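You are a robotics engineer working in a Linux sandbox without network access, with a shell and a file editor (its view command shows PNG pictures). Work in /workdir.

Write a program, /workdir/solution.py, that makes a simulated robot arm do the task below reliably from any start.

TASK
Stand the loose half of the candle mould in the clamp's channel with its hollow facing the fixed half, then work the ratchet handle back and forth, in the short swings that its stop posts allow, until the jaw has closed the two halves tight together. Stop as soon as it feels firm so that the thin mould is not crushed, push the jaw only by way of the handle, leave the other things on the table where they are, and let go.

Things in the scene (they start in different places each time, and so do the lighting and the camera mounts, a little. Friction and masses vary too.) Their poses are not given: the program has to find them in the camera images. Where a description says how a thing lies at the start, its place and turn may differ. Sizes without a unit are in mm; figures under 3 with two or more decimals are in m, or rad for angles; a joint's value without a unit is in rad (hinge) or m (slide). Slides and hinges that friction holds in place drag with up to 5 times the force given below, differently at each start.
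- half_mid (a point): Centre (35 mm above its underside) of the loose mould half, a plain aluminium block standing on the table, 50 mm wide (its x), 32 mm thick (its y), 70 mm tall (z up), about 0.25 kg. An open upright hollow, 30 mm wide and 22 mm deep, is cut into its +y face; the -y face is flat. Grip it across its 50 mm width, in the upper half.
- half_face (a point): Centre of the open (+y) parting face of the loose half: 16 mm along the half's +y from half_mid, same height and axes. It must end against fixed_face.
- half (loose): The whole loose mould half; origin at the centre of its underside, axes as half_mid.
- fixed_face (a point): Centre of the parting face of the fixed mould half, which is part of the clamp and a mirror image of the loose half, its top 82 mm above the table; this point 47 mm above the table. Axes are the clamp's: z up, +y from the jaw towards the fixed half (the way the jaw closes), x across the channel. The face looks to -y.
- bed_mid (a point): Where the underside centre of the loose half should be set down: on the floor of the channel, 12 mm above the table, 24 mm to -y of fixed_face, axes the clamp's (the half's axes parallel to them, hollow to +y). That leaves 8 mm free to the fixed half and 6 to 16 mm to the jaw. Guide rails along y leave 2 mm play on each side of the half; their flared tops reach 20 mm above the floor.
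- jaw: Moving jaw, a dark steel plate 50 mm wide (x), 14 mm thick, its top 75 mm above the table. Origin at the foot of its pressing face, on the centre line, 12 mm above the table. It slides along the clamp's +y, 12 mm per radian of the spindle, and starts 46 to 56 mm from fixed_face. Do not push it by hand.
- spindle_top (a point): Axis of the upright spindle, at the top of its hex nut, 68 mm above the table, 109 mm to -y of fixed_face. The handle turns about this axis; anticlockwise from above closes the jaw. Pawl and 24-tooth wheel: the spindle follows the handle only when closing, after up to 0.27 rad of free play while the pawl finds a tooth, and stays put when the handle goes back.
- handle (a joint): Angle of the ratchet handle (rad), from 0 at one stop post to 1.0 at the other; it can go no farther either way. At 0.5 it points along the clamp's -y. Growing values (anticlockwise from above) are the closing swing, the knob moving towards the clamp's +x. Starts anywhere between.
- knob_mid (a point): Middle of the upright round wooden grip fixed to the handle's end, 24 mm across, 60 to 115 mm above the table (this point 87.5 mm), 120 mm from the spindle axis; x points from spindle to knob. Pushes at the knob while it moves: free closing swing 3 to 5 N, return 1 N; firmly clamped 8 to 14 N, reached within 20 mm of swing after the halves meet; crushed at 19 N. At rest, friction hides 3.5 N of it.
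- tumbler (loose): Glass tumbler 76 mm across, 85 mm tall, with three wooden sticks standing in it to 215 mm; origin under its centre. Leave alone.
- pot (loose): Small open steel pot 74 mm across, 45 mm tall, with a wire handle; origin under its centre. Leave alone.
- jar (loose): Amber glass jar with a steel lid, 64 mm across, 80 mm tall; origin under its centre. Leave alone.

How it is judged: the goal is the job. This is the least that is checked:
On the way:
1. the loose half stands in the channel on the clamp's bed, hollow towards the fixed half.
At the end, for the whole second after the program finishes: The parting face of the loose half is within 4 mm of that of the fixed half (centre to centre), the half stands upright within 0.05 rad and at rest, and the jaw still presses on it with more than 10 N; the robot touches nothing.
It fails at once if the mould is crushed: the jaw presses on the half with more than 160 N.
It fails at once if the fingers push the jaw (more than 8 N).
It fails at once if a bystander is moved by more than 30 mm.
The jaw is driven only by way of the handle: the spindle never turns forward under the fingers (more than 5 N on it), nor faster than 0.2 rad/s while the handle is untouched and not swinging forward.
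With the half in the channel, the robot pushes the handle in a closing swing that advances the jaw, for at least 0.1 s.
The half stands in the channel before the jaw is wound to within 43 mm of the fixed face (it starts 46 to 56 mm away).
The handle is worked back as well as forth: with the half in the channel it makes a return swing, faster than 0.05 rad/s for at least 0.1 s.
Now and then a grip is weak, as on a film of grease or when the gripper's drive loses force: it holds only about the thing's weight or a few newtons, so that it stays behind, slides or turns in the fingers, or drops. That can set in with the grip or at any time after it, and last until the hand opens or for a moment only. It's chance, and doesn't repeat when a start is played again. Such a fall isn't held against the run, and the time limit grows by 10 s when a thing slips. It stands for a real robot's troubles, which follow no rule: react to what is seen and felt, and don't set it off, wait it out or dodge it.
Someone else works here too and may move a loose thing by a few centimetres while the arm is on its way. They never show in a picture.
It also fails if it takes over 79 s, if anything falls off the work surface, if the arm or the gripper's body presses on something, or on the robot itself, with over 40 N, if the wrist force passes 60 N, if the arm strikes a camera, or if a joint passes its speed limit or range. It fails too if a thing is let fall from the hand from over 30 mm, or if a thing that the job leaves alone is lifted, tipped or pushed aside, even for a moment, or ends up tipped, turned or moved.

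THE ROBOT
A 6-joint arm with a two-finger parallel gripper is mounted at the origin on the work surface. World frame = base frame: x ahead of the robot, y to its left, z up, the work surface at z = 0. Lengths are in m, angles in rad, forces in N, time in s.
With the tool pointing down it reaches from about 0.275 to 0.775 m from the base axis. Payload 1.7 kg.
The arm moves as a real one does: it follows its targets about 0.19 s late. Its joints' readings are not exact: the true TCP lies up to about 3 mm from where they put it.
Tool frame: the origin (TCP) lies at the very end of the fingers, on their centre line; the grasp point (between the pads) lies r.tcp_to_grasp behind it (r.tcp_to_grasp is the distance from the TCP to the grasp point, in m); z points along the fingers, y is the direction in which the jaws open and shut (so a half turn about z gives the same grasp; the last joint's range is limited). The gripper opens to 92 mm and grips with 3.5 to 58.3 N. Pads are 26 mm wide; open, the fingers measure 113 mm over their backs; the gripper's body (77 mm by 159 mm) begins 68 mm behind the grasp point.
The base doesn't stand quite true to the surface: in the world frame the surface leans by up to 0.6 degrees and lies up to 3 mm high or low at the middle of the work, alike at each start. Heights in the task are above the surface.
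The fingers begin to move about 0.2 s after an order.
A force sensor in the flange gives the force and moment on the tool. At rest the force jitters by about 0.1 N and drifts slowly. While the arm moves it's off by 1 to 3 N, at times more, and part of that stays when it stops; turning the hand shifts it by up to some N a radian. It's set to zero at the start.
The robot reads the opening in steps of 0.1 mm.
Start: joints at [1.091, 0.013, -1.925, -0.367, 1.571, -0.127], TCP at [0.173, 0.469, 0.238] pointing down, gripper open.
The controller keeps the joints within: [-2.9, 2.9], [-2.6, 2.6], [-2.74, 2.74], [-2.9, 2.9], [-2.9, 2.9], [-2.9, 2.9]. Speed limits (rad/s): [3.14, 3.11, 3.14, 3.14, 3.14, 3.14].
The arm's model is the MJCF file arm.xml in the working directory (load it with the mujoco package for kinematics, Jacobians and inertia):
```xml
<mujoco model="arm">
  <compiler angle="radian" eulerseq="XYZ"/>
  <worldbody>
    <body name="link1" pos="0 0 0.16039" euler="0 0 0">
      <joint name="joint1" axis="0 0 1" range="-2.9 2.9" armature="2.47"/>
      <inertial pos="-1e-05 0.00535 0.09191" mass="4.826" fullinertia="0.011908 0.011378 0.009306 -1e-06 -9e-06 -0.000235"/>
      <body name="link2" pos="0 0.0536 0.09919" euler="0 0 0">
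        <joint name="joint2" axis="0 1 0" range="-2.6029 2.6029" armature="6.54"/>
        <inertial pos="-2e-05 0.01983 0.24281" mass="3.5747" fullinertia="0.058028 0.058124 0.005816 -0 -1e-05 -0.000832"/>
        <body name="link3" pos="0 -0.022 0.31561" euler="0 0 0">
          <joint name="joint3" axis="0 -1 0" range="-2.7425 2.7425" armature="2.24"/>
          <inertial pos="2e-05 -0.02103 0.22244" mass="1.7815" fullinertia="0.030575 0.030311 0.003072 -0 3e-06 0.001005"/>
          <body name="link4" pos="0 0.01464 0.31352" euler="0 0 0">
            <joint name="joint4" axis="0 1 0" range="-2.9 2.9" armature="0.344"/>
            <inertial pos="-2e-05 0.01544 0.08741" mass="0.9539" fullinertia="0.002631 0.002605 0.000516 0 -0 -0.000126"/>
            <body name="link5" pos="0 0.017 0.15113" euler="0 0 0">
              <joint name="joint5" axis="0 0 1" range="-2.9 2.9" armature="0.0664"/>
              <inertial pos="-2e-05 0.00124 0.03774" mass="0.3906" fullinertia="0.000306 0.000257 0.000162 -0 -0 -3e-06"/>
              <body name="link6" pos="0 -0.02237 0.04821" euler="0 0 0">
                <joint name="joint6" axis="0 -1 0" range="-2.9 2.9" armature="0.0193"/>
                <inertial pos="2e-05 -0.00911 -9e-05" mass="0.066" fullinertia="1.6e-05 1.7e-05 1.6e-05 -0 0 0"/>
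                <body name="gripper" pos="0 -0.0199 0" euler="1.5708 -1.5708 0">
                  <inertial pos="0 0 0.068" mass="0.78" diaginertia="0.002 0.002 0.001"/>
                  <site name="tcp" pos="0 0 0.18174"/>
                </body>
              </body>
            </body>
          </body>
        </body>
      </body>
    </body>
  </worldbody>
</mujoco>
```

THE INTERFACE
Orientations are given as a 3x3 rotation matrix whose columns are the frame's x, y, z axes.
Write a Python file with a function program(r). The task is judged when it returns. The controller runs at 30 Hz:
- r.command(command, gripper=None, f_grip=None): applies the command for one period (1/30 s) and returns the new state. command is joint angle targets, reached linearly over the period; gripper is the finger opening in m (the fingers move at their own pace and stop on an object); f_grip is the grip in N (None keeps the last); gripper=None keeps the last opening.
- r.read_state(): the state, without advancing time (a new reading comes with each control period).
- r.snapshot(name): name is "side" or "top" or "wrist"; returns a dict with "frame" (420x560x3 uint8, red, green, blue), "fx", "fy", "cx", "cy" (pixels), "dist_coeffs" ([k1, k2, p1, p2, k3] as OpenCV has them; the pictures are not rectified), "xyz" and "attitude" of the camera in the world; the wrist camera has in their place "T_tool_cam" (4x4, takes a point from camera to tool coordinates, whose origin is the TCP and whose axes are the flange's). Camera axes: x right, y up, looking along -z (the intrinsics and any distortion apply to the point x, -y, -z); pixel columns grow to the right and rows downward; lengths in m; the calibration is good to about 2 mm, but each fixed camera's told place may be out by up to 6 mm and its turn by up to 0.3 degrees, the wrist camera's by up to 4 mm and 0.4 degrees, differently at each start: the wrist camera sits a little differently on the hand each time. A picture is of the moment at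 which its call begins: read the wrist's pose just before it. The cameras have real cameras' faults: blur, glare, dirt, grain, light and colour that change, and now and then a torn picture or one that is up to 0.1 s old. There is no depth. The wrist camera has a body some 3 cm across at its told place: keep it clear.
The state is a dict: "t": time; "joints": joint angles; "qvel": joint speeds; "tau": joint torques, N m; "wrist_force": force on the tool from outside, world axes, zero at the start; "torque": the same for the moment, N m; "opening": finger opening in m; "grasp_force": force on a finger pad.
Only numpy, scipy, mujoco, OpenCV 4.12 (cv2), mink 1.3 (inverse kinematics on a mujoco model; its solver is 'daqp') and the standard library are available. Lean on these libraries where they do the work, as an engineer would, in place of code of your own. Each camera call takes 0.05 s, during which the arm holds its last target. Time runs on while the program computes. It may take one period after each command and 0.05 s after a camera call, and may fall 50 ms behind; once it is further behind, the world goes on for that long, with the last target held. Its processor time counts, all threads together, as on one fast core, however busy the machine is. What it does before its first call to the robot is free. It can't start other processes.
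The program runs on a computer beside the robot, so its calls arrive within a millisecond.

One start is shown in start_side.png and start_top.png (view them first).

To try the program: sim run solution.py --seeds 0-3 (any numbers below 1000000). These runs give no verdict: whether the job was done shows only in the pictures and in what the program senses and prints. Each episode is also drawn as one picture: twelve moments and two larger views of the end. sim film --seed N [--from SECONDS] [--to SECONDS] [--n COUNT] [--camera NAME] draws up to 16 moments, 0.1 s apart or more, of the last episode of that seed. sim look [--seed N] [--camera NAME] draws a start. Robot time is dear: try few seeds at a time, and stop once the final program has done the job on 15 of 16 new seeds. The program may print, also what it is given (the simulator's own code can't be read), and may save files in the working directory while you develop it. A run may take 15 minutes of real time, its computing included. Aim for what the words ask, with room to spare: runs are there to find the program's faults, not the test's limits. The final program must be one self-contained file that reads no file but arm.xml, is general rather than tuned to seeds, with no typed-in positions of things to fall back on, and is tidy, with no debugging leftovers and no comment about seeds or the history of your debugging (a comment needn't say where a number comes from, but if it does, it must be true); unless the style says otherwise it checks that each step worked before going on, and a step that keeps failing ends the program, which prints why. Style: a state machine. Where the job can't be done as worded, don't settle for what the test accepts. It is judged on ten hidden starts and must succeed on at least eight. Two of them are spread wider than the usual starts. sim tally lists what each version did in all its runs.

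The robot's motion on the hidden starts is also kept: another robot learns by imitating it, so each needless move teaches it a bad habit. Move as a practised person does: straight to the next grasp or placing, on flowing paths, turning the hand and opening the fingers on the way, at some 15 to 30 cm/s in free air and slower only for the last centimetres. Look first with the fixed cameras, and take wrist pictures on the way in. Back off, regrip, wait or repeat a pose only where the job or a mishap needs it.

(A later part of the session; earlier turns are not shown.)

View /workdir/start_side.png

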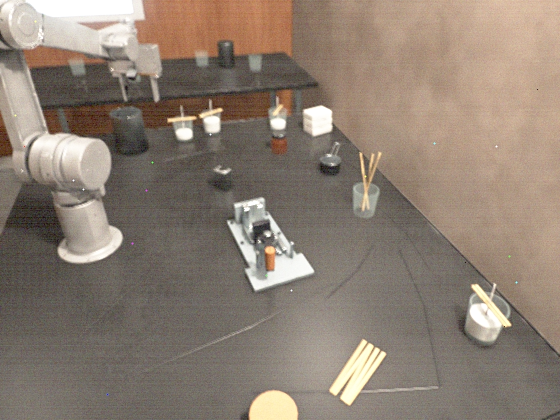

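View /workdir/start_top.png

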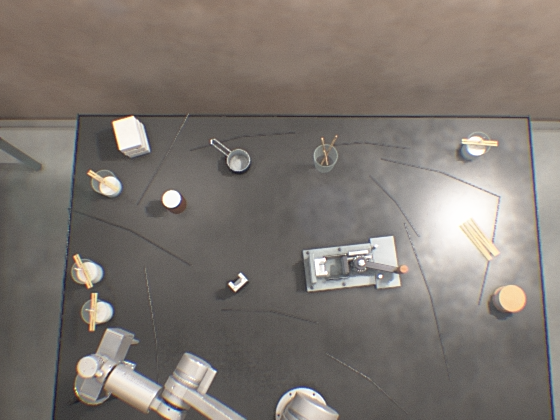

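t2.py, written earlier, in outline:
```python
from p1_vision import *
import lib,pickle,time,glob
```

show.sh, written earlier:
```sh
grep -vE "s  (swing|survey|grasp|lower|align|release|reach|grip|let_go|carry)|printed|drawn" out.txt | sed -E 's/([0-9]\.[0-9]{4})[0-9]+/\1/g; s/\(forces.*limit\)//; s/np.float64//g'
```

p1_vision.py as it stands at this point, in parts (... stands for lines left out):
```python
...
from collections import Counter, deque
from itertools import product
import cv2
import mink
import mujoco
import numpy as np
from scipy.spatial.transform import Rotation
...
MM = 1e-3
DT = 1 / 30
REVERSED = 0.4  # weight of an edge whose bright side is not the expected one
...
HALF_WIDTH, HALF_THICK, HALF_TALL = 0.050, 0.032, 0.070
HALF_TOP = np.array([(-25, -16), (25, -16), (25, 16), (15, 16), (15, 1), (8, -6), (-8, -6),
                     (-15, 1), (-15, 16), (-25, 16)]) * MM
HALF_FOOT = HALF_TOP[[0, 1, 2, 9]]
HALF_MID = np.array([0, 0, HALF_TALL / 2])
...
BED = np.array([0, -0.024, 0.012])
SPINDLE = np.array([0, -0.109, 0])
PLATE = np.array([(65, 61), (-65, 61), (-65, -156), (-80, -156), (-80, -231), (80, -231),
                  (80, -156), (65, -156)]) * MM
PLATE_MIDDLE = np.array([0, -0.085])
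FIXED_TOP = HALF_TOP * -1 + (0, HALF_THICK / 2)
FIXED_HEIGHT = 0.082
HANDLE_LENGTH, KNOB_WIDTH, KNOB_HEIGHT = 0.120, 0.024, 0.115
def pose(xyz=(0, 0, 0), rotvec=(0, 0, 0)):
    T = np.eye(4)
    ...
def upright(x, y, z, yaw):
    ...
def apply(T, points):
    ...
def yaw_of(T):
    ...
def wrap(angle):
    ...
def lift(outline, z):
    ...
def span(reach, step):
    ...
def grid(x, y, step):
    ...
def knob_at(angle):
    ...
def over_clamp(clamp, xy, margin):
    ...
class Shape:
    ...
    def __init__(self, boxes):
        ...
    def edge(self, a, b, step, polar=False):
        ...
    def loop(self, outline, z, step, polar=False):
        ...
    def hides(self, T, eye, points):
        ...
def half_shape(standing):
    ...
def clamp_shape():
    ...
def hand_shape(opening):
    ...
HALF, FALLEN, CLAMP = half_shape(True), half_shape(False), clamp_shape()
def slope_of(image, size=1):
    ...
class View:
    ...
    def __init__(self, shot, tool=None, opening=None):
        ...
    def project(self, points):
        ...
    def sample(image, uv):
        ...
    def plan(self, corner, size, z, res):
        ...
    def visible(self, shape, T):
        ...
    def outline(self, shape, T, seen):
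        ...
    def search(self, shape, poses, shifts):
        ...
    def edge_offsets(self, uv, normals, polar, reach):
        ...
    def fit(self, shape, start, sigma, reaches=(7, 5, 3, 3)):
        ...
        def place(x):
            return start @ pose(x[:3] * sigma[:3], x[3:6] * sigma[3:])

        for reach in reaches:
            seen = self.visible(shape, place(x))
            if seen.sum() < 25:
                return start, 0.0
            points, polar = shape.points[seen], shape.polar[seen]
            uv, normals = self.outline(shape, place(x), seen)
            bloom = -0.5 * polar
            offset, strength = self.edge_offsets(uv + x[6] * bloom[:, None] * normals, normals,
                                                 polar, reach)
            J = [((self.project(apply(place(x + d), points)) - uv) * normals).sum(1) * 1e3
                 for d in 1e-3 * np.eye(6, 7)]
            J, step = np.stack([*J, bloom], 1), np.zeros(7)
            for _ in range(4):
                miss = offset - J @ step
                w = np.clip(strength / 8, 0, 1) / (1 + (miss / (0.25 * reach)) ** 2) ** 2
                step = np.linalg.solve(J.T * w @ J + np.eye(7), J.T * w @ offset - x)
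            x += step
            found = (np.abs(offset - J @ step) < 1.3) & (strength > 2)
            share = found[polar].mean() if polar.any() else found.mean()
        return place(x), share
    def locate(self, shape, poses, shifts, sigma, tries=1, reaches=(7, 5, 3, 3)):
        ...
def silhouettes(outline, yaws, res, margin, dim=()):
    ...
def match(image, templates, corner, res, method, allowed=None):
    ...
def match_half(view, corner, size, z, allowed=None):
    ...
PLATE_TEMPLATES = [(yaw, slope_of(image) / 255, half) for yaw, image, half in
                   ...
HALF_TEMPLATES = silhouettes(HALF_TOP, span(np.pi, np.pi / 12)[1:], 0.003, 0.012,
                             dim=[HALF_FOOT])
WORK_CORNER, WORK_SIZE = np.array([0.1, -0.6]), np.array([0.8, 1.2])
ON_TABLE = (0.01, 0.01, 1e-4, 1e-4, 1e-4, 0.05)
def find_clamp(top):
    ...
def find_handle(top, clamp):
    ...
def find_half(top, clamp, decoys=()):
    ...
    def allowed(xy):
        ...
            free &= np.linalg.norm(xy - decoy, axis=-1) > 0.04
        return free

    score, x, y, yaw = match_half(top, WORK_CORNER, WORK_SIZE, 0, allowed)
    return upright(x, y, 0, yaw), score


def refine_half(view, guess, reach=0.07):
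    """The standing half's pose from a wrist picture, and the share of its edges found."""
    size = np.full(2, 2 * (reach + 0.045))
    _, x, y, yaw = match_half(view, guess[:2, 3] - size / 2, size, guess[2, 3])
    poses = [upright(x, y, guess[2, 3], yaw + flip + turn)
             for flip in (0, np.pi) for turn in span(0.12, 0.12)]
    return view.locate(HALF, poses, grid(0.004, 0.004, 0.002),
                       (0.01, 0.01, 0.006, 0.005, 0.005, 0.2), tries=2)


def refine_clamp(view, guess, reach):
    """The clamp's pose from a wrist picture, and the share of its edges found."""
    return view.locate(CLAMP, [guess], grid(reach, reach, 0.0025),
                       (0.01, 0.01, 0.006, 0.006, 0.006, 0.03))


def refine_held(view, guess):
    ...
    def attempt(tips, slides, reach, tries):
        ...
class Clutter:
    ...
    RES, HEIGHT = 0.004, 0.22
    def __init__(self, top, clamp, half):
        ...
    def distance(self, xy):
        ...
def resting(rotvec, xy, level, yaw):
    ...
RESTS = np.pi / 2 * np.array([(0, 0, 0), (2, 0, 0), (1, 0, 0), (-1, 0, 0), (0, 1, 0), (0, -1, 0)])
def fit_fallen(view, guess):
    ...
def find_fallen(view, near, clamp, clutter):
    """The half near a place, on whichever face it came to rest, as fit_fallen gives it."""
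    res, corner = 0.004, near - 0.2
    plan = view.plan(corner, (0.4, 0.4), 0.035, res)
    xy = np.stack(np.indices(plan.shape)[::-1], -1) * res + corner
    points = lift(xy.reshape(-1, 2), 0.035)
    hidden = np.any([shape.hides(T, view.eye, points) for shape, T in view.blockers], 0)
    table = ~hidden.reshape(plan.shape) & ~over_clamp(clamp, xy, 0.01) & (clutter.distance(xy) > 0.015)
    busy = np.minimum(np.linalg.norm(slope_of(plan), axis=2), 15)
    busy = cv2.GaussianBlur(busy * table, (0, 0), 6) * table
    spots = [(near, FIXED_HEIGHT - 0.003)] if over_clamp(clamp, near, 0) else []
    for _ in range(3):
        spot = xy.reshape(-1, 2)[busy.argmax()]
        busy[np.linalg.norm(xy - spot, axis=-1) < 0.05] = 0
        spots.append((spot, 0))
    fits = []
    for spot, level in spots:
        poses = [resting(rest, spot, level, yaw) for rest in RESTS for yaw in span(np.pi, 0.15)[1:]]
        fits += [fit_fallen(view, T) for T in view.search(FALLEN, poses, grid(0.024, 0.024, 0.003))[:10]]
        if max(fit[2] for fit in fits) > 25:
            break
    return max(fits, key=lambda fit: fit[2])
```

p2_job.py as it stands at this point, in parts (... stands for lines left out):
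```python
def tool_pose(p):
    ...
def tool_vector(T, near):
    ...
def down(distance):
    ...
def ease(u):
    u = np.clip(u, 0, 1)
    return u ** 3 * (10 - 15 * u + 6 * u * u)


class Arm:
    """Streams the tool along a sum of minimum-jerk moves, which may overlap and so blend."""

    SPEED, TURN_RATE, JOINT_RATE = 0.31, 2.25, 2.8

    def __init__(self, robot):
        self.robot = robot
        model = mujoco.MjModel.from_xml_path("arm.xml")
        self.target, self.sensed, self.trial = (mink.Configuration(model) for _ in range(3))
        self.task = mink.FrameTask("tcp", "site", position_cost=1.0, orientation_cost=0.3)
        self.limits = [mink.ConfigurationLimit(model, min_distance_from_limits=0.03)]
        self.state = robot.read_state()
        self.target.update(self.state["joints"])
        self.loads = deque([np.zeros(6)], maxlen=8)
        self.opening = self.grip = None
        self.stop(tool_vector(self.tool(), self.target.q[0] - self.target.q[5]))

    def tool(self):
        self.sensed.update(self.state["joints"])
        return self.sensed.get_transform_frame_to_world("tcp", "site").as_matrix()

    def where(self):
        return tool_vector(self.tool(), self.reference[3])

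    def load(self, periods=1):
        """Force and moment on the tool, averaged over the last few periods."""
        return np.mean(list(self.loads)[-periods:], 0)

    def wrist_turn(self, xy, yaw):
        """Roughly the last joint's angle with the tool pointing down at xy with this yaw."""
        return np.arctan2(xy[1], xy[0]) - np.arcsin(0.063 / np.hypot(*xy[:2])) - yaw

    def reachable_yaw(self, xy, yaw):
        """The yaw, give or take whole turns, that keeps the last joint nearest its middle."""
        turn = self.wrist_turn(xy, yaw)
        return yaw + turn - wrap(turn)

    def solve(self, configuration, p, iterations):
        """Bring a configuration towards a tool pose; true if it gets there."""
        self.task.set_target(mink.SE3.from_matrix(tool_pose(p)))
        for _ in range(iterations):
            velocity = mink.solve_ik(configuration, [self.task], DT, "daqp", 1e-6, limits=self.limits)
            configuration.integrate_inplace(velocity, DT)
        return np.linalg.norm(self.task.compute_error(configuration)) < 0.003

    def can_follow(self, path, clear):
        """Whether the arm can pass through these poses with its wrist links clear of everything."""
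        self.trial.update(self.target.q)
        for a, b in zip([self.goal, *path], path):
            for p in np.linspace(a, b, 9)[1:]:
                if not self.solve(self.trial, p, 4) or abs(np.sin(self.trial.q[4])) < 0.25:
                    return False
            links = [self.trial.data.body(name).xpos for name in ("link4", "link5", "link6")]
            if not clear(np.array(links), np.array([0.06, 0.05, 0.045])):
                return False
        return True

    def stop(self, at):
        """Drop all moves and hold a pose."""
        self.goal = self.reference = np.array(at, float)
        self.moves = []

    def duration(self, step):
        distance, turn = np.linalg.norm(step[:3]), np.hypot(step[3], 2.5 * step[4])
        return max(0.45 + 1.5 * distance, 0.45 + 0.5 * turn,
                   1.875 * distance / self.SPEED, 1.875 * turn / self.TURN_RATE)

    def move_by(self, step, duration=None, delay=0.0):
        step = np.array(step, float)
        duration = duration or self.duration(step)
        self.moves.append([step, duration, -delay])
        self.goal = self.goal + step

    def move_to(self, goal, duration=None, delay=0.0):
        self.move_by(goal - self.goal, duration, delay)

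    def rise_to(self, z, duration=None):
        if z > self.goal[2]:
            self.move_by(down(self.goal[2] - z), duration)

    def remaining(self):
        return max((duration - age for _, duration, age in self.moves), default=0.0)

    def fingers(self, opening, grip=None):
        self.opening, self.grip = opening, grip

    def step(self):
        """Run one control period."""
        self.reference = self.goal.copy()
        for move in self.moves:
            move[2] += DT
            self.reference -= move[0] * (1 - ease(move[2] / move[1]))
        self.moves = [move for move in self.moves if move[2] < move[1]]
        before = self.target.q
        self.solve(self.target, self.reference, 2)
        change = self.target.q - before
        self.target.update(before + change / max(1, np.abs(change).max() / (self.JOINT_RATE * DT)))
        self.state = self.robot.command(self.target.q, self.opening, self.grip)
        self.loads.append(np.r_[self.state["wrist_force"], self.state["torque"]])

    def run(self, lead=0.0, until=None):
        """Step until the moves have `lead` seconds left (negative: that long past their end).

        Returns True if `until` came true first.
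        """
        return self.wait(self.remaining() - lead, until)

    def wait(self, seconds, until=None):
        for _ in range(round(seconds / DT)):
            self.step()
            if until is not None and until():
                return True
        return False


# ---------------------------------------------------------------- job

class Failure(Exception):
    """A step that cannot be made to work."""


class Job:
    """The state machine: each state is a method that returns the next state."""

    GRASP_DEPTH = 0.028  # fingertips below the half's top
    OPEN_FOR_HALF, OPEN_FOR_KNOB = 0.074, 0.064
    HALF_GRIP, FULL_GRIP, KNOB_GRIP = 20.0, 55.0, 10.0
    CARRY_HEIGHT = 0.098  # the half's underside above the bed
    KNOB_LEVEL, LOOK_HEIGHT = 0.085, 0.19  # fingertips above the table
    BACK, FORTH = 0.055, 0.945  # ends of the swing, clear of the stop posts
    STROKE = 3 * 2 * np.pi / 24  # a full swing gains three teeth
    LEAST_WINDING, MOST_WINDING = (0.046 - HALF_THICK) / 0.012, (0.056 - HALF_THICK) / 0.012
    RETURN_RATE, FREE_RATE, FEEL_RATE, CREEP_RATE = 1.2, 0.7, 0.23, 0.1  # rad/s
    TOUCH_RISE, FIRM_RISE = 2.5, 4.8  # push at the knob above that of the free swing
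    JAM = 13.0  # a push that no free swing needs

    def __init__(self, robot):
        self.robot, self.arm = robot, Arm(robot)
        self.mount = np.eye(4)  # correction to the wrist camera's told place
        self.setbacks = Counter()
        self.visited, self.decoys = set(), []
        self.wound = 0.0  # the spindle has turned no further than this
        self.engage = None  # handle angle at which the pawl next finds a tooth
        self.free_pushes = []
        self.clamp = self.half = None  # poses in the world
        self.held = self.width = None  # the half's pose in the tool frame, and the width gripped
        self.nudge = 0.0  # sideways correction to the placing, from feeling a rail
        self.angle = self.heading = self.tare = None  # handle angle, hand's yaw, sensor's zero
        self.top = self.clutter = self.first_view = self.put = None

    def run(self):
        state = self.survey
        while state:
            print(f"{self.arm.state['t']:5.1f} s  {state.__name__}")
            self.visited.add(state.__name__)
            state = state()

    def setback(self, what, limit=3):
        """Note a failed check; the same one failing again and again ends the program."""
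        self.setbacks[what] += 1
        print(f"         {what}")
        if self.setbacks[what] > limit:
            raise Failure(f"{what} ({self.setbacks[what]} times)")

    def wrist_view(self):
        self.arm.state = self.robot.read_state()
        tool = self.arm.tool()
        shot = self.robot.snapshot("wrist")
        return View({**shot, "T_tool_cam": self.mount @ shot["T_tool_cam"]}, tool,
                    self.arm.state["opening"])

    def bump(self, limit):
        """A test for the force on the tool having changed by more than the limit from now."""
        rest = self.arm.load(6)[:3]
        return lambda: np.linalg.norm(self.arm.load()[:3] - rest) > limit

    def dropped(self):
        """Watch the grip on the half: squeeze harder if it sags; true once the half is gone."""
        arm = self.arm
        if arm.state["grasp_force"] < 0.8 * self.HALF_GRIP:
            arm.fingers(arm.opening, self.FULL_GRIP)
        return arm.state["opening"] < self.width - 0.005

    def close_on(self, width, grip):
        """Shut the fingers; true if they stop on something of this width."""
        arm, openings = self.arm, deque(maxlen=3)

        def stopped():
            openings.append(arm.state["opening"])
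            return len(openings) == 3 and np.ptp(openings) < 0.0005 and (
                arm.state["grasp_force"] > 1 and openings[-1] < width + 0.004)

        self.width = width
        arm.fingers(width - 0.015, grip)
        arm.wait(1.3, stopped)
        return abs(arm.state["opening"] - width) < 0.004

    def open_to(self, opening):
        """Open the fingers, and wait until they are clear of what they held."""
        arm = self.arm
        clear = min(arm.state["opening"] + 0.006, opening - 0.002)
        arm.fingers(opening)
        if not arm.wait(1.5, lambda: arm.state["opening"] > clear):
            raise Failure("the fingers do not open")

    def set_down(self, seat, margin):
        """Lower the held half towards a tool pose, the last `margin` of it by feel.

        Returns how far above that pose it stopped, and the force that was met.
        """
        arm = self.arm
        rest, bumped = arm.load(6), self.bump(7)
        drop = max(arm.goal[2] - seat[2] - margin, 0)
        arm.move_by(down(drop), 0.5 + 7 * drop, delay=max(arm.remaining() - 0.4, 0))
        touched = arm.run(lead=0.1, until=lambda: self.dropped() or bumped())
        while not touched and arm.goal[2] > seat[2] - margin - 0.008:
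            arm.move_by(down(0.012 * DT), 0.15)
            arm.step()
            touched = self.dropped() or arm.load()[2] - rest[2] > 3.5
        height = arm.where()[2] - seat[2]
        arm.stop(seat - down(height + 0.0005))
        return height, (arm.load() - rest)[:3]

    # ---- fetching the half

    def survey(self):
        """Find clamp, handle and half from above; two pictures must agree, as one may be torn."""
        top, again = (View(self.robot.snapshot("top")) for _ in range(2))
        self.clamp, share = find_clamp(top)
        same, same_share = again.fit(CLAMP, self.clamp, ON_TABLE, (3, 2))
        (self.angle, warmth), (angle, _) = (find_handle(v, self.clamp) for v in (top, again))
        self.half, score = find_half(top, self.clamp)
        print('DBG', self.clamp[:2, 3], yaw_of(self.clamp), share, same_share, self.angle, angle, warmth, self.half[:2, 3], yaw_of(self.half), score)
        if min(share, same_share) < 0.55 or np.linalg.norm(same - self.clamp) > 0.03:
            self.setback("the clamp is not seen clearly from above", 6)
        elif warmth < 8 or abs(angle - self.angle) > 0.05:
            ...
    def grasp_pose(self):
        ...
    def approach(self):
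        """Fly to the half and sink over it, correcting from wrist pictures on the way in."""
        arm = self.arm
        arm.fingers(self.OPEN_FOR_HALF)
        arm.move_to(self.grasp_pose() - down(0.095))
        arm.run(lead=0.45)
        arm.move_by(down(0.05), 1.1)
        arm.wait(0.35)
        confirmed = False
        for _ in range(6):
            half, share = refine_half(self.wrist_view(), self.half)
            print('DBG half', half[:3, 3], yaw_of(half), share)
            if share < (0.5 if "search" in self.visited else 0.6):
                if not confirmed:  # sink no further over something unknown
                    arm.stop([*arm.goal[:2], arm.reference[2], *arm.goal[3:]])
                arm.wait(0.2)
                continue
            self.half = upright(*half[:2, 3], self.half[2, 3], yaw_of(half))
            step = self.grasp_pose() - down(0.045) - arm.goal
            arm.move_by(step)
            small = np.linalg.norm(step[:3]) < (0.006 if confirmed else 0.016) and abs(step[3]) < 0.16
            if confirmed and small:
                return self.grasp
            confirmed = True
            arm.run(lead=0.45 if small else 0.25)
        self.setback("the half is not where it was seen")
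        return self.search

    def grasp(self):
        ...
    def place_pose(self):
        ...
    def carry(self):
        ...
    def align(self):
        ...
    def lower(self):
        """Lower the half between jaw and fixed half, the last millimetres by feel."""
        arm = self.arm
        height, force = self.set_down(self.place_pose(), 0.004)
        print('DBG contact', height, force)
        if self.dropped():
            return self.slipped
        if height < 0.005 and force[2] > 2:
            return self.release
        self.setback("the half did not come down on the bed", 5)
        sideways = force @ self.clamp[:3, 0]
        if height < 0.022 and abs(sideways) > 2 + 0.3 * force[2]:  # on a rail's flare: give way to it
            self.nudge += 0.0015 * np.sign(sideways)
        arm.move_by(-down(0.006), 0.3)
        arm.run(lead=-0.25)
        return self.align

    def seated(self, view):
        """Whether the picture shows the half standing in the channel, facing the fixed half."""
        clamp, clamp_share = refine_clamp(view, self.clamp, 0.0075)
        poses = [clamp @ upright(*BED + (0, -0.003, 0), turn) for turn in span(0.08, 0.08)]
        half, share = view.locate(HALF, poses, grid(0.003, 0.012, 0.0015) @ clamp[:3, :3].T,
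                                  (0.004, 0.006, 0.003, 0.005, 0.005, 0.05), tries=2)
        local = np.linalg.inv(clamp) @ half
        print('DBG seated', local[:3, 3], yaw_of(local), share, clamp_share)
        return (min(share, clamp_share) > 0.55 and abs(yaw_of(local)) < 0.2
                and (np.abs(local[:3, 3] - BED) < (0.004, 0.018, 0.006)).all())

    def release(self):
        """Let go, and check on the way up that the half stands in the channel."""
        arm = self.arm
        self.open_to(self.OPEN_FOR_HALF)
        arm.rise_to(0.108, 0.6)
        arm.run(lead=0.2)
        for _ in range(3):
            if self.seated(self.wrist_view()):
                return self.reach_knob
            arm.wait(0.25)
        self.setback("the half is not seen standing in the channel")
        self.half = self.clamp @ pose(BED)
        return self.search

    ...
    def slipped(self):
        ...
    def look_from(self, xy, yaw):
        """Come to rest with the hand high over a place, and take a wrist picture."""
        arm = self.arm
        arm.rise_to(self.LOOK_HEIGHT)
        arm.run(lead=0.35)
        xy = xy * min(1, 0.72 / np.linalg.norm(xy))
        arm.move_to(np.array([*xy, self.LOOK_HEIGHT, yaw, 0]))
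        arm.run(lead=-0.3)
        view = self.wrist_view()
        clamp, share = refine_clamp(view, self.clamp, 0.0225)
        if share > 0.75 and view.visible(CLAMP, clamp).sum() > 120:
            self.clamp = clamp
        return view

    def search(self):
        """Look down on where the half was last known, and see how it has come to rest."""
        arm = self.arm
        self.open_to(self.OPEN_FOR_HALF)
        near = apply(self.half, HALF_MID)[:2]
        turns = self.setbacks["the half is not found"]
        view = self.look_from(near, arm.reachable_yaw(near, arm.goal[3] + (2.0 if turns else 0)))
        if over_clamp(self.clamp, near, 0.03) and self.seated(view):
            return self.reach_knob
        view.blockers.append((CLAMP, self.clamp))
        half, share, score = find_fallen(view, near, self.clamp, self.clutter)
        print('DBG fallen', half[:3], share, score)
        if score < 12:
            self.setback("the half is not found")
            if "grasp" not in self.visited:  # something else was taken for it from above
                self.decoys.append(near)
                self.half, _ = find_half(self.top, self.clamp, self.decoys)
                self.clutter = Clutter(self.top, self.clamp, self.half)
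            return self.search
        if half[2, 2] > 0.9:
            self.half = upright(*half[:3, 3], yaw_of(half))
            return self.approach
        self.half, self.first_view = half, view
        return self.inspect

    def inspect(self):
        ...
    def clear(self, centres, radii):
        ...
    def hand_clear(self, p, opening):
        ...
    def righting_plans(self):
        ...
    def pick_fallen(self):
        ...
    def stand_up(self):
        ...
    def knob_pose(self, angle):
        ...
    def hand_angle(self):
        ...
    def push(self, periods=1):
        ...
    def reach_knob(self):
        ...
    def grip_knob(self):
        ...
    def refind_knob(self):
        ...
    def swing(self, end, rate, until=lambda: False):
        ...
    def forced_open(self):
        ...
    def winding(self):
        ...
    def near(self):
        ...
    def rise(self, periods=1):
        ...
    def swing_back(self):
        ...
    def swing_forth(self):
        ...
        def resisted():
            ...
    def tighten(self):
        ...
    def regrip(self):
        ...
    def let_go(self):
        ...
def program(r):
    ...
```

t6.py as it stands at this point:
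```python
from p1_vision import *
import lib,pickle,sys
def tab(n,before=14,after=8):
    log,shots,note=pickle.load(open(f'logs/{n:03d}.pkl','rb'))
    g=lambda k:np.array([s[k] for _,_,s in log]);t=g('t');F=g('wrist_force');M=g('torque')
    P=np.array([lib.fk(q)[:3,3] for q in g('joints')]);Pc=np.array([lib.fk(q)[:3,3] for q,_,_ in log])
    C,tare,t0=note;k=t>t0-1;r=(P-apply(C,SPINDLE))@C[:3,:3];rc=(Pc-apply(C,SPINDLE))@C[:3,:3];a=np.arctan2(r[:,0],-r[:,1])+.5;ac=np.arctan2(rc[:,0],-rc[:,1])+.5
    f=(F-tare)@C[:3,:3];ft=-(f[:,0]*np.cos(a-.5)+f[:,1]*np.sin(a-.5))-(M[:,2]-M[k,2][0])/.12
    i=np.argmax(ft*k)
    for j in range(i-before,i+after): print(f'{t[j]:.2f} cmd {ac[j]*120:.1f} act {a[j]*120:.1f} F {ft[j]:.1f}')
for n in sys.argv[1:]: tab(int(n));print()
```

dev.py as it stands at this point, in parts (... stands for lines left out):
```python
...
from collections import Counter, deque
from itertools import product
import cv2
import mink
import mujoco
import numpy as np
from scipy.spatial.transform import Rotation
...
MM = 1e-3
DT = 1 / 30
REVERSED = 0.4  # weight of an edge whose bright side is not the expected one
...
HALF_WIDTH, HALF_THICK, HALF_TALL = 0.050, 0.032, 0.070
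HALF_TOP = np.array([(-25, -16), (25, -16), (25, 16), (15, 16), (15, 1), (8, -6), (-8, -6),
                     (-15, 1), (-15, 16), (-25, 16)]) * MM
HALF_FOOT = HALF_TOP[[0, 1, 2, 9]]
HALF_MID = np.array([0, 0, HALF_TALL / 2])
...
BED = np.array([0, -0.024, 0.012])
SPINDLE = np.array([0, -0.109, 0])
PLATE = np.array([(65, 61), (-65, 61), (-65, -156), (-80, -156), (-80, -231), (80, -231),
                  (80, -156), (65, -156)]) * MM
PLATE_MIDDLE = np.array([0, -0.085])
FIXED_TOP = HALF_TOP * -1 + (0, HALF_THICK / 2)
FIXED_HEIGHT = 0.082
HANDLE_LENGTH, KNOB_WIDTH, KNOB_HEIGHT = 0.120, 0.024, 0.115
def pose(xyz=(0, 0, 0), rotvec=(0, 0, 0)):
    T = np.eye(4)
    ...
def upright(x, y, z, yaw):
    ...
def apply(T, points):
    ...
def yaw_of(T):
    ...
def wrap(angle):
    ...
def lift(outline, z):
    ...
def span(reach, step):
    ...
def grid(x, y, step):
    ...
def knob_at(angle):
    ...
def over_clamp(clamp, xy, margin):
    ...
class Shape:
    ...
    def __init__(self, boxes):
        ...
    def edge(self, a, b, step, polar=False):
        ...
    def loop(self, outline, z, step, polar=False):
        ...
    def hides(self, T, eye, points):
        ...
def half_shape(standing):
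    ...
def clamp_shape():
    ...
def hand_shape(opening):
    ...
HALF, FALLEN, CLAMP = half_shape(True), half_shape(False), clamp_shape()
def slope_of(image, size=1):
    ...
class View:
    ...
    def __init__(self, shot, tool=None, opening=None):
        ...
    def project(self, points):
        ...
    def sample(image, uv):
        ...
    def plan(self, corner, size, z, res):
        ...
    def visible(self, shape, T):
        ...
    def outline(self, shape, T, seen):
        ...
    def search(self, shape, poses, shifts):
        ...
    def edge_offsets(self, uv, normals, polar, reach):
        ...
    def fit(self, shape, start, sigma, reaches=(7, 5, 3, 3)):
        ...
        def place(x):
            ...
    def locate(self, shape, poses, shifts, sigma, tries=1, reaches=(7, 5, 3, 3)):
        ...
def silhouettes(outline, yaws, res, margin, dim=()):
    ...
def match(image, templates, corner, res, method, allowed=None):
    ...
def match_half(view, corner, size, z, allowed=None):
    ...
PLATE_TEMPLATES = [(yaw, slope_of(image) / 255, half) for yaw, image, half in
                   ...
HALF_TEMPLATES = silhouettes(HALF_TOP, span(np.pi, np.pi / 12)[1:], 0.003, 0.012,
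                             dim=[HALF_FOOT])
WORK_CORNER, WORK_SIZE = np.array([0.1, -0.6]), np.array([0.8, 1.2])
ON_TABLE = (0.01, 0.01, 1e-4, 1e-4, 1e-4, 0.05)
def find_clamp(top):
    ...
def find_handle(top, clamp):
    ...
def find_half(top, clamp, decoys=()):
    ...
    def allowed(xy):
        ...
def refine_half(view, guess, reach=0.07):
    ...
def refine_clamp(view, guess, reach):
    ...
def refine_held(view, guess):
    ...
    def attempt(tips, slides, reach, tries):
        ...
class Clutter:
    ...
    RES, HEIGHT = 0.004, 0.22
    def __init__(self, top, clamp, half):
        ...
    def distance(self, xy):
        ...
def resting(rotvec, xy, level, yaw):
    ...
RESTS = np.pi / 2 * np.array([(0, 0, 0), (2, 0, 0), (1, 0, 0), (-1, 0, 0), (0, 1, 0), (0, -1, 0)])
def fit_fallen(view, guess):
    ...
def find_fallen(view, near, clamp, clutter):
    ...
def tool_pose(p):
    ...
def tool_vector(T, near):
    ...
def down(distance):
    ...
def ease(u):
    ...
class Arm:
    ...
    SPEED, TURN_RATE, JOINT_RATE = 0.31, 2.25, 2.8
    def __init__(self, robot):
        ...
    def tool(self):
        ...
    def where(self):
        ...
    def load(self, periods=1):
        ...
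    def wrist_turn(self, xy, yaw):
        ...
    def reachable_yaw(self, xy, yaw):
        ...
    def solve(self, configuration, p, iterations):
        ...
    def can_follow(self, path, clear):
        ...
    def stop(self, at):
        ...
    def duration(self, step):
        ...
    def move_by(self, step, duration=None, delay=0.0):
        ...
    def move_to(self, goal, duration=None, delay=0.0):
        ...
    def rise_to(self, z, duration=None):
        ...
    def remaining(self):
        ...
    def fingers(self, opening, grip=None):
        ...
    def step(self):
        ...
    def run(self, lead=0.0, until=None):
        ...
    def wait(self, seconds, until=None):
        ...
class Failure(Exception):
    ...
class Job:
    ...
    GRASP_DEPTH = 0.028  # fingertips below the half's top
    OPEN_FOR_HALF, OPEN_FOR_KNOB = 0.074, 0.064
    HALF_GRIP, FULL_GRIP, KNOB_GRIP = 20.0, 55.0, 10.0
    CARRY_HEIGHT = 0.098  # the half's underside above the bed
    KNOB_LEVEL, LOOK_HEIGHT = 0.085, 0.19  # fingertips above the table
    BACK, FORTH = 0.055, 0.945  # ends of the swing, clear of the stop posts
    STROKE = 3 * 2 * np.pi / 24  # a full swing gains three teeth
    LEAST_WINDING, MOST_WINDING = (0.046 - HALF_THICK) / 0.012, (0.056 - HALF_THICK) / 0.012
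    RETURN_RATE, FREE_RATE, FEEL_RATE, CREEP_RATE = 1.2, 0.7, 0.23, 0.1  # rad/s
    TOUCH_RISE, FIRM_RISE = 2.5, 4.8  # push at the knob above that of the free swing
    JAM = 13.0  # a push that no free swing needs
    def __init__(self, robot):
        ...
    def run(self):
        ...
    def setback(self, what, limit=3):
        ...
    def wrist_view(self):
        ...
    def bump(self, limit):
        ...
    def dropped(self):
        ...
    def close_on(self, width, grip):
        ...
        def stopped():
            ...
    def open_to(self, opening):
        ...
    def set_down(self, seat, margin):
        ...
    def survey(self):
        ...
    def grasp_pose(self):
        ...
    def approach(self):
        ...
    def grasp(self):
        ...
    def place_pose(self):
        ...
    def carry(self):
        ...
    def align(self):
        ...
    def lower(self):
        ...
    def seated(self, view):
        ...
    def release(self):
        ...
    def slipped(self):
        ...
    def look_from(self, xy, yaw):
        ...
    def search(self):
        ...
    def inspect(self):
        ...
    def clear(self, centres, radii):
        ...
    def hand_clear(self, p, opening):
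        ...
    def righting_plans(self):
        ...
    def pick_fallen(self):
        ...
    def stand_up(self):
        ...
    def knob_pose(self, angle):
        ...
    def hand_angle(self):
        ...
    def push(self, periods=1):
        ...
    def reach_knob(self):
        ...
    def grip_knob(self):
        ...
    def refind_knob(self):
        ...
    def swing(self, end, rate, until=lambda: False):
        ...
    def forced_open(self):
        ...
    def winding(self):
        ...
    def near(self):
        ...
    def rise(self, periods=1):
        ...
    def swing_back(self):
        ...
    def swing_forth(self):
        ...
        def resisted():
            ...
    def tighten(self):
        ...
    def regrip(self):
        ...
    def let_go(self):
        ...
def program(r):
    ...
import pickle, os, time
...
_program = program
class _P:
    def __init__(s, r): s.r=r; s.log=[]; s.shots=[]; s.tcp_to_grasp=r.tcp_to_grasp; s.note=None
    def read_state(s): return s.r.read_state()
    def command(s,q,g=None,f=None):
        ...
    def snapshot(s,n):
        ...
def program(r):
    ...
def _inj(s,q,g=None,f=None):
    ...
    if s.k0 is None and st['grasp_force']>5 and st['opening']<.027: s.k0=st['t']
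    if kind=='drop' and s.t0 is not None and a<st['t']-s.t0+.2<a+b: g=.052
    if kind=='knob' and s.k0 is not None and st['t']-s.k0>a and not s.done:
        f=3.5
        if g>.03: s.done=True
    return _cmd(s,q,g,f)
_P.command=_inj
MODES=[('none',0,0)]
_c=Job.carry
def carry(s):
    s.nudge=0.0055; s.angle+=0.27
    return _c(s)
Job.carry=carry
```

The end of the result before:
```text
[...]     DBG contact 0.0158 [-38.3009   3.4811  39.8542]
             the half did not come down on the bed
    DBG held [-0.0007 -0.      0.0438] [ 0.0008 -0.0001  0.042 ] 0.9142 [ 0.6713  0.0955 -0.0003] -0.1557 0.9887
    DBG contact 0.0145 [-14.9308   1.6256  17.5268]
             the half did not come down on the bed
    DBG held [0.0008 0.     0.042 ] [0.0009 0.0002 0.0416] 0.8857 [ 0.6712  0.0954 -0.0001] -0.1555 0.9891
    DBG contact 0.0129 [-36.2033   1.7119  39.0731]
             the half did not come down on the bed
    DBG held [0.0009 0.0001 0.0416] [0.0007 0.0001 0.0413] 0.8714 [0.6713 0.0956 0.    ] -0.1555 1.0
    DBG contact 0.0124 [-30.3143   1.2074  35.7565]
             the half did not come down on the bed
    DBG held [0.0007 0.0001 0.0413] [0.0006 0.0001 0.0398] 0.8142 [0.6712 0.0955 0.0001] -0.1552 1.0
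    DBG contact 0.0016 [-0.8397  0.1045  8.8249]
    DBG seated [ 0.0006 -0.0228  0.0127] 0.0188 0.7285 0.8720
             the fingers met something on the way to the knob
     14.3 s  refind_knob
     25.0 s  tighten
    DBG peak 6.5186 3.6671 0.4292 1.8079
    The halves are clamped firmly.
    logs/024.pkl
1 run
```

```bash
cd /workdir; cat > t13.py <<'E'
from t2 import *
log,shots,note=pickle.load(open('logs/023.pkl','rb'));v=View(shots[0][2]);H,_=find_half(v,find_clamp(v)[0]);ims=[]
for k,(_,st,sh) in enumerate(shots[2:5]):
    v=View(sh,lib.fk(st['joints']),st['opening']);T,s=refine_half(v,H) if k<2 else (note[0]@pose(BED),0)
    im=draw(v,HALF,T,None,2,(0,0,255));ims.append(im[100:740,300:900])
cv2.imwrite('m.png',np.hstack(ims))
E
python t13.py
```

View /workdir/m.png

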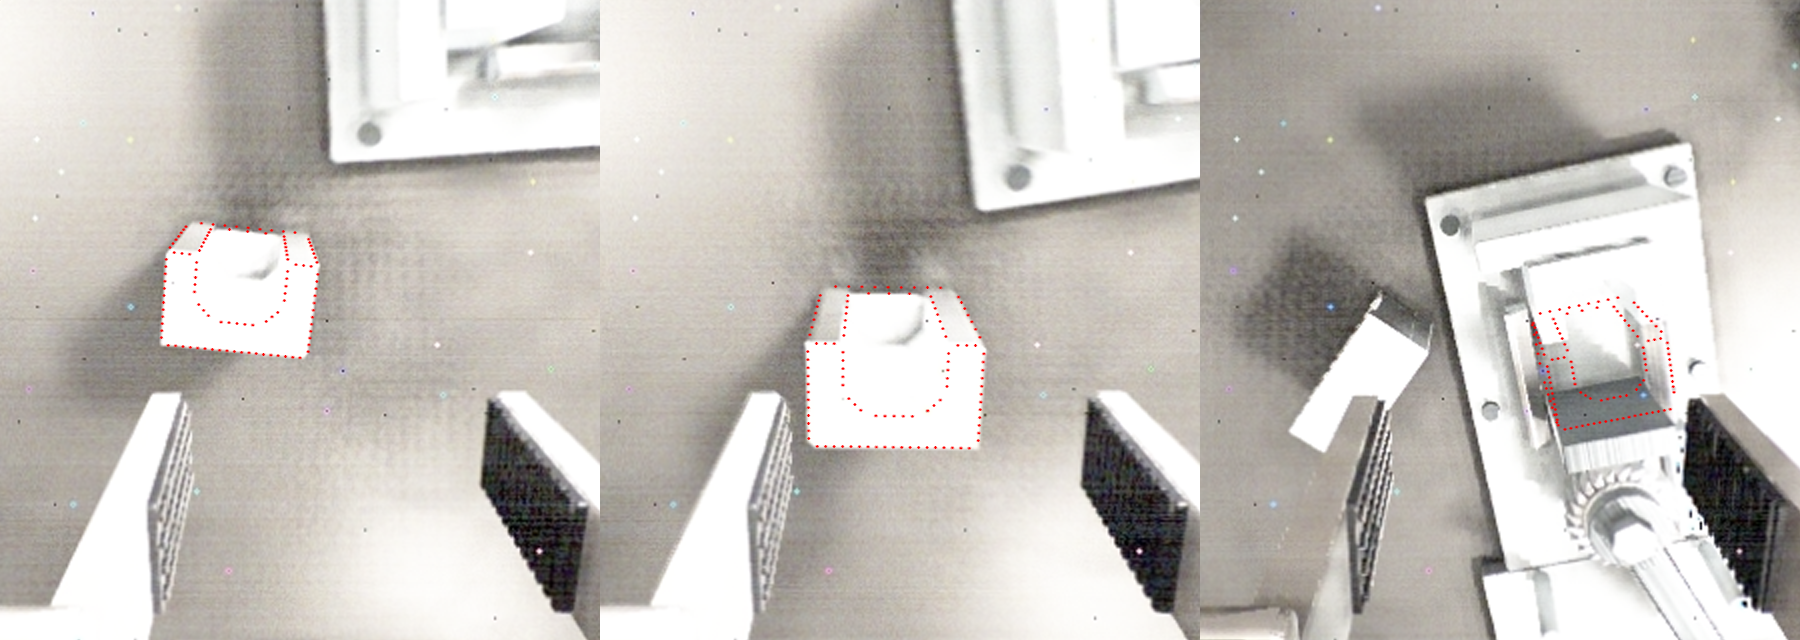

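```bash
cd /workdir; python - <<'E'
def rep(a,b):
    global s
    assert s.count(a)==1,(s.count(a),a)
    s=s.replace(a,b)
def cut(a,b,new):
    global s
    i=s.index(a);j=s.index(b,i);s=s[:i]+new+s[j:]
s=open('p1_vision.py').read()
rep('''            share = found[polar].mean() if polar.any() else found.mean()
''','''            burnt = self.sample(self.grey, uv[:, None] + normals[:, None] * [[-3], [3]]).min(1) > 245
            found = np.maximum(found, 0.4 * burnt)  # an edge lost in pure white is not a plain miss
            share = found[polar].mean() if polar.any() else found.mean()
''')
cut('def refine_half','def refine_clamp','''def refine_half(view, guess, clamp):
    """The standing half's pose from a wrist picture, and the share of its edges found."""
    centre, z, reach = guess[:2, 3], guess[2, 3], 0.065

    def allowed(xy):
        return (np.linalg.norm(xy - centre, axis=-1) < reach) & (
            over_clamp(clamp, centre, 0) | ~over_clamp(clamp, xy, 0))

    def attempt(x, y, yaw, shifts):
        return [view.locate(HALF, [upright(x, y, z, yaw + flip + turn) for turn in span(0.12, 0.12)],
                            shifts, (0.01, 0.01, 0.006, 0.005, 0.005, 0.2)) for flip in (0, np.pi)]

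    size = np.full(2, 2 * reach + 0.09)
    _, x, y, yaw = match_half(view, centre - size / 2, size, z, allowed)
    fits = attempt(x, y, yaw, grid(0.004, 0.004, 0.002))
    if max(share for _, share in fits) < 0.7:  # the top does not stand out: go by edges alone
        fits += attempt(*centre, yaw_of(guess), grid(0.045, 0.045, 0.0025))
    FL.append([round(f[1], 2) for f in fits])  # DBG
    return max(fits, key=lambda fit: fit[1])


FL = []  # DBG
''')
open('p1_vision.py','w').write(s)
s=open('p2_job.py').read()
rep("refine_half(self.wrist_view(), self.half)","refine_half(self.wrist_view(), self.half, self.clamp)")
cut('    def set_down','    # ---- fetching','''    def set_down(self, seat, margin):
        """Lower the held half to a tool pose: fast, then gently past the rails, then by feel.

        The last `margin` is by feel. Returns how far above the pose it stopped, and the force met.
        """
        arm, rest = self.arm, self.arm.load(6)[:3]

        def met(limit):
            force = arm.load()[:3] - rest
            return self.dropped() or force[2] > limit or np.hypot(*force[:2]) > 5

        drop = arm.goal[2] - seat[2] - 0.026
        delay = max(arm.remaining() - 0.4, 0)
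        if drop > 0:
            arm.move_by(down(drop), 0.45 + 6 * drop, delay)
        touched = arm.run(lead=0.4, until=lambda: met(6))
        while not touched and arm.goal[2] > seat[2] - margin - 0.008:
            speed = 0.035 if arm.goal[2] > seat[2] + margin else 0.012
            arm.move_by(down(speed * DT), 0.15)
            arm.step()
            touched = met(3.5 if arm.remaining() < 0.15 else 6)
        height = arm.where()[2] - seat[2]
        arm.stop(seat - down(height + 0.0005))
        return height, arm.load()[:3] - rest

''')
rep('''        if height < 0.022 and abs(sideways) > 2 + 0.3 * force[2]:  # on a rail's flare: give way to it
            self.nudge += 0.0015 * np.sign(sideways)
''','''        if height < 0.024 and abs(sideways) > 1 + 0.45 * force[2]:
            # On a rail's flare: the higher up the slope it met, the further off centre it is.
            self.nudge += np.sign(sideways) * np.clip(height - 0.011, 0.002, 0.007)
''')
rep('''"""Whether the picture shows the half standing in the channel, facing the fixed half."""''','''"""How well (0 to 1) a picture shows the half in the channel, facing the fixed half."""''')
cut("        return (min(share, clamp_share) > 0.55","    def release",'''        in_place = (np.abs(local[:3, 3] - BED) < (0.004, 0.018, 0.006)).all()
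        return share if in_place and abs(yaw_of(local)) < 0.2 and clamp_share > 0.55 else 0.0

''')
rep("if self.seated(self.wrist_view()):","if self.seated(self.wrist_view()) > 0.55:")
rep('''        if over_clamp(self.clamp, near, 0.03) and self.seated(view):
''','''        seated = self.seated(view) if over_clamp(self.clamp, near, 0.03) else 0.0
        if seated > 0.85:
''')
rep('''        if score < 12:
''','''        if seated > 0.65 and (score < 12 or over_clamp(self.clamp, apply(half, HALF_MID)[:2], 0)):
            return self.reach_knob
        if score < 12:
''')
open('p2_job.py','w').write(s)
E
cat > t14.py <<'E'
from t2 import *
import p1_vision as pv
for n in range(2,25):
    log,shots,note=pickle.load(open(f'logs/{n:03d}.pkl','rb'));v=View(shots[0][2]);C=find_clamp(v)[0];H,_=find_half(v,C);r=[]
    for _,st,sh in shots[2:4]:
        t=time.time();v=View(sh,lib.fk(st['joints']),st['opening']);T,s=refine_half(v,H,C);r+=[np.array(pv.FL[-1]).tolist(),round(float(wrap(yaw_of(T)-yaw_of(H))),2),round(time.time()-t,3)]
    print(n,*r)
log,shots,note=pickle.load(open('logs/023.pkl','rb'));top=View(shots[0][2]);C0=find_clamp(top)[0];cl=Clutter(top,C0,find_half(top,C0)[0])
_,st,sh=shots[4];v=View(sh,lib.fk(st['joints']),st['opening']);C=note[0];v.blockers.append((CLAMP,C))
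T,s,sc=find_fallen(v,v.tool[:2,3],C,cl);print(T.round(2),s,sc);cv2.imwrite('m.png',draw(v,FALLEN,T,None,2,(0,0,255)))
E
OMP_NUM_THREADS=1 python t14.py
```

View /workdir/m.png

```text
2 [0.99, 0.67] -0.03 0.017 [0.96, 0.69] -0.04 0.016
3 [0.95, 0.69] 0.06 0.017 [0.97, 0.67] 0.06 0.017
4 [1.0, 0.59] -0.04 0.017 [1.0, 0.58] -0.04 0.017
5 [1.0, 0.63] -0.06 0.016 [0.89, 0.72] -0.06 0.016
6 [1.0, 0.56] -0.06 0.017 [1.0, 0.58] -0.05 0.017
7 [0.94, 0.63] 0.08 0.016 [0.65, 0.59, 0.75, 0.59] 0.09 0.074
8 [1.0, 0.65] -0.04 0.017 [1.0, 0.71] -0.04 0.017
9 [0.94, 0.57] -0.03 0.017 [1.0, 0.66] -0.04 0.017
10 [1.0, 0.69] 0.05 0.017 [0.94, 0.67] 0.05 0.017
11 [1.0, 0.57] 0.02 0.018 [1.0, 0.54] 0.01 0.018
12 [1.0, 0.6] 0.02 0.017 [1.0, 0.61] 0.02 0.017
13 [1.0, 0.67] 0.07 0.016 [1.0, 0.64] 0.07 0.016
14 [1.0, 0.52] 0.12 0.017 [1.0, 0.64] 0.12 0.017
15 [1.0, 0.6] -0.15 0.021 [1.0, 0.64] -0.15 0.02
16 [0.95, 0.54] -0.05 0.017 [1.0, 0.73] -0.05 0.017
17 [0.96, 0.6] -0.03 0.017 [0.8, 0.5] -0.04 0.017
18 [1.0, 0.64] 0.0 0.016 [1.0, 0.63] 0.0 0.016
19 [1.0, 0.64] 0.03 0.017 [1.0, 0.63] 0.03 0.017
20 [1.0, 0.61] 0.08 0.016 [0.96, 0.64] 0.09 0.016
21 [0.96, 0.66] -0.04 0.016 [1.0, 0.64] -0.04 0.016
22 [1.0, 0.66] -0.12 0.016 [0.62, 0.99] -0.13 0.016
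23 [0.75, 0.63] -0.08 0.017 [0.81, 0.7] -0.08 0.016
24 [0.68, 0.49, 0.7, 0.51] -0.0 0.075 [0.87, 0.43] -0.03 0.017
[[-1.   -0.    0.1   0.61]
 [-0.1  -0.   -1.    0.18]
 [ 0.   -1.    0.    0.09]
 [ 0.    0.    0.    1.  ]] 0.8265060240963856 22.673493975903618
```

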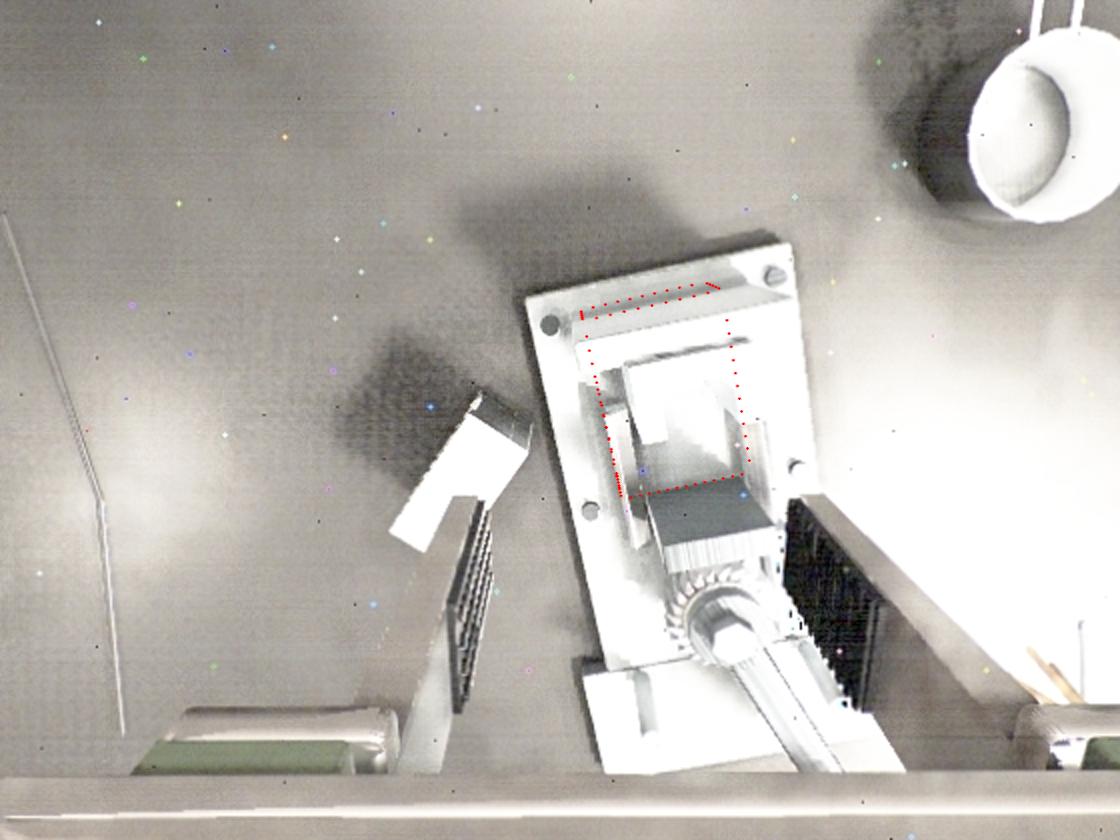

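```bash
cd /workdir; python - <<'E'
def rep(a,b):
    global s
    assert s.count(a)==1,(s.count(a),a)
    s=s.replace(a,b)
def cut(a,b,new):
    global s
    i=s.index(a);j=s.index(b,i);s=s[:i]+new+s[j:]
s=open('p1_vision.py').read()
rep("    spots = [(near, FIXED_HEIGHT - 0.003)] if over_clamp(clamp, near, 0) else []\n","    spots = []\n")
rep('''    fits = []
    for spot, level in spots:
''','''    if over_clamp(clamp, near, 0):  # tried last, as the clamp's own edges can pass for a half
        spots.append((near, FIXED_HEIGHT - 0.003))
    fits = []
    for spot, level in spots:
''')
rep("for fit in fits) > 25:","for fit in fits) > 16:")
rep("in fits) < 0.7:","in fits) < 0.65:")
open('p1_vision.py','w').write(s)
s=open('p2_job.py').read()
rep('''        turns = self.setbacks["the half is not found"]
        view = self.look_from(near, arm.reachable_yaw(near, arm.goal[3] + (2.0 if turns else 0)))
''','''        yaw = arm.goal[3]
        if self.setbacks["the half is not found"]:  # look from another side
            yaw = arm.reachable_yaw(near, yaw + 2.0)
        view = self.look_from(near - 0.05 * np.array([np.cos(yaw), np.sin(yaw)]), yaw)
''')
rep("xy = xy * min(1, 0.72 / np.linalg.norm(xy))","xy = xy * np.clip(np.linalg.norm(xy), 0.29, 0.72) / np.linalg.norm(xy)")
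open('p2_job.py','w').write(s)
E
OMP_NUM_THREADS=1 python t14.py | tail -4
mk(){ cat p1_vision.py p2_job.py p3_dev.py p4_inject.py > dev.py; printf "MODES=$1\n$3\n" >> dev.py; sim run dev.py --seeds $2 > out.txt; sh show.sh; }
mk "[('drop',1.3,0.034)]" 160 ""
mk "[('none',0,0)]" 125 "_c=Job.carry\ndef carry(s):\n    s.nudge=0.005\n    return _c(s)\nJob.carry=carry"
mk "[('none',0,0)]" 128 "_s=_P.command\ndef _w(s,q,g=None,f=None):\n    t=s.r.read_state()['t']\n    if getattr(s,'t0',None) and 0.8<t-s.t0<0.8+0.034: g=0.0503\n    return _s(s,q,g,f)\n_P.command=_w"
```

```text
[[-1.   -0.    0.1   0.61]
 [-0.1  -0.   -1.    0.18]
 [ 0.   -1.    0.    0.09]
 [ 0.    0.    0.    1.  ]] 0.8265060240963856 22.673493975903618
seed 160: stopped at 11.06 s: the force at the wrist passed 60 N (11.06 s, 1.14 s of it while the program computed)
  peaks : {'wrist_N': 60.65, 'joint_speed': 0.78}; upsets: ['half was moved 26 mm at 2.2 s']
    DBG [0.6195 0.1171] 0.0738 0.9812 0.9765 0.8692 0.8666 68.0135 [0.499 0.183] -1.5707 0.9140
      0.0 s  approach
    MODE ('drop', 1.3, 0.034)
    DBG half [0.5138 0.2133 0.007 ] -1.6534 0.7800
    DBG half [0.5145 0.2129 0.006 ] -1.6562 0.8114
      5.8 s  slipped
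             the half slipped out of the fingers
      5.8 s  search
    DBG seated [-0.0028 -0.0157  0.0139] 0.0071 0.76 0.8767
    DBG fallen [[-0.6665  0.7455 -0.0005  0.5112]
     [-0.7455 -0.6665  0.0012  0.1049]
     [ 0.0006  0.0012  1.     -0.0016]] 0.7039 15.8539
      7.0 s  approach
    DBG half [ 0.5104  0.098  -0.0056] -2.3046 0.7171
    DBG half [ 0.5106  0.0976 -0.0045] 0.8322 0.7171
    logs/025.pkl
1 run
seed 125: ran (22.01 s, 0.12 s of it while the program computed)
  peaks : {'wrist_N': 51.23, 'joint_speed': 0.32}; upsets: ['half was moved 32 mm at 1.3 s']
    DBG [0.665  0.0951] -0.1570 0.9859 0.9812 0.1609 0.1608 46.0540 [0.436 0.375] 1.3089 0.9145
      0.0 s  approach
    MODE ('none', 0, 0)
    DBG half [0.4711 0.3914 0.0001] 1.3076 0.6828
    DBG half [ 0.4727  0.3905 -0.0005] 1.2762 0.8714
    DBG held [-0.0002  0.0002  0.0426] [-0.0013  0.0012  0.0441] 0.9400 [ 0.6703  0.0971 -0.0017] -0.1564 0.9456
    DBG contact 0.0165 [-29.2733   0.9201  32.6573]
             the half did not come down on the bed
    DBG held [-0.0013  0.      0.0441] [ 0.001  -0.0001  0.0452] 0.9085 [ 0.6713  0.0955 -0.0003] -0.1558 0.9892
    DBG contact 0.0010 [-0.1065  0.7065  4.4242]
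    DBG seated [-0.0004 -0.0215  0.0131] 0.0033 0.7485 0.8913
     19.5 s  tighten
    DBG peak 6.8272 4.6681 0.4326 1.8424
    The halves are clamped firmly.
    logs/026.pkl
1 run
seed 128: ran (18.21 s, 0.14 s of it while the program computed)
  peaks : {'wrist_N': 13.44, 'joint_speed': 0.29}
    DBG [0.6546 0.0877] -0.0423 0.9812 0.9812 0.9586 0.9586 91.5405 [0.385 0.24 ] -0.2617 0.9303
      0.0 s  approach
    MODE ('none', 0, 0)
    DBG half [0.3903 0.2451 0.0028] -0.1587 0.9057
    DBG half [0.3906 0.244  0.0001] -0.1626 0.9428
    DBG held [ 0.0005 -0.0005  0.0426] [-0.0006  0.0019  0.0434] 0.8857 [0.6587 0.0904 0.0003] -0.0454 0.9699
    DBG contact 0.0001 [-3.2116 -0.452   7.0212]
    DBG seated [ 0.0002 -0.0249  0.0115] -0.0130 0.8285 0.9430
     15.7 s  tighten
    DBG peak 7.4031 4.6894 0.6935 1.4239
    The halves are clamped firmly.
    logs/027.pkl
1 run
```

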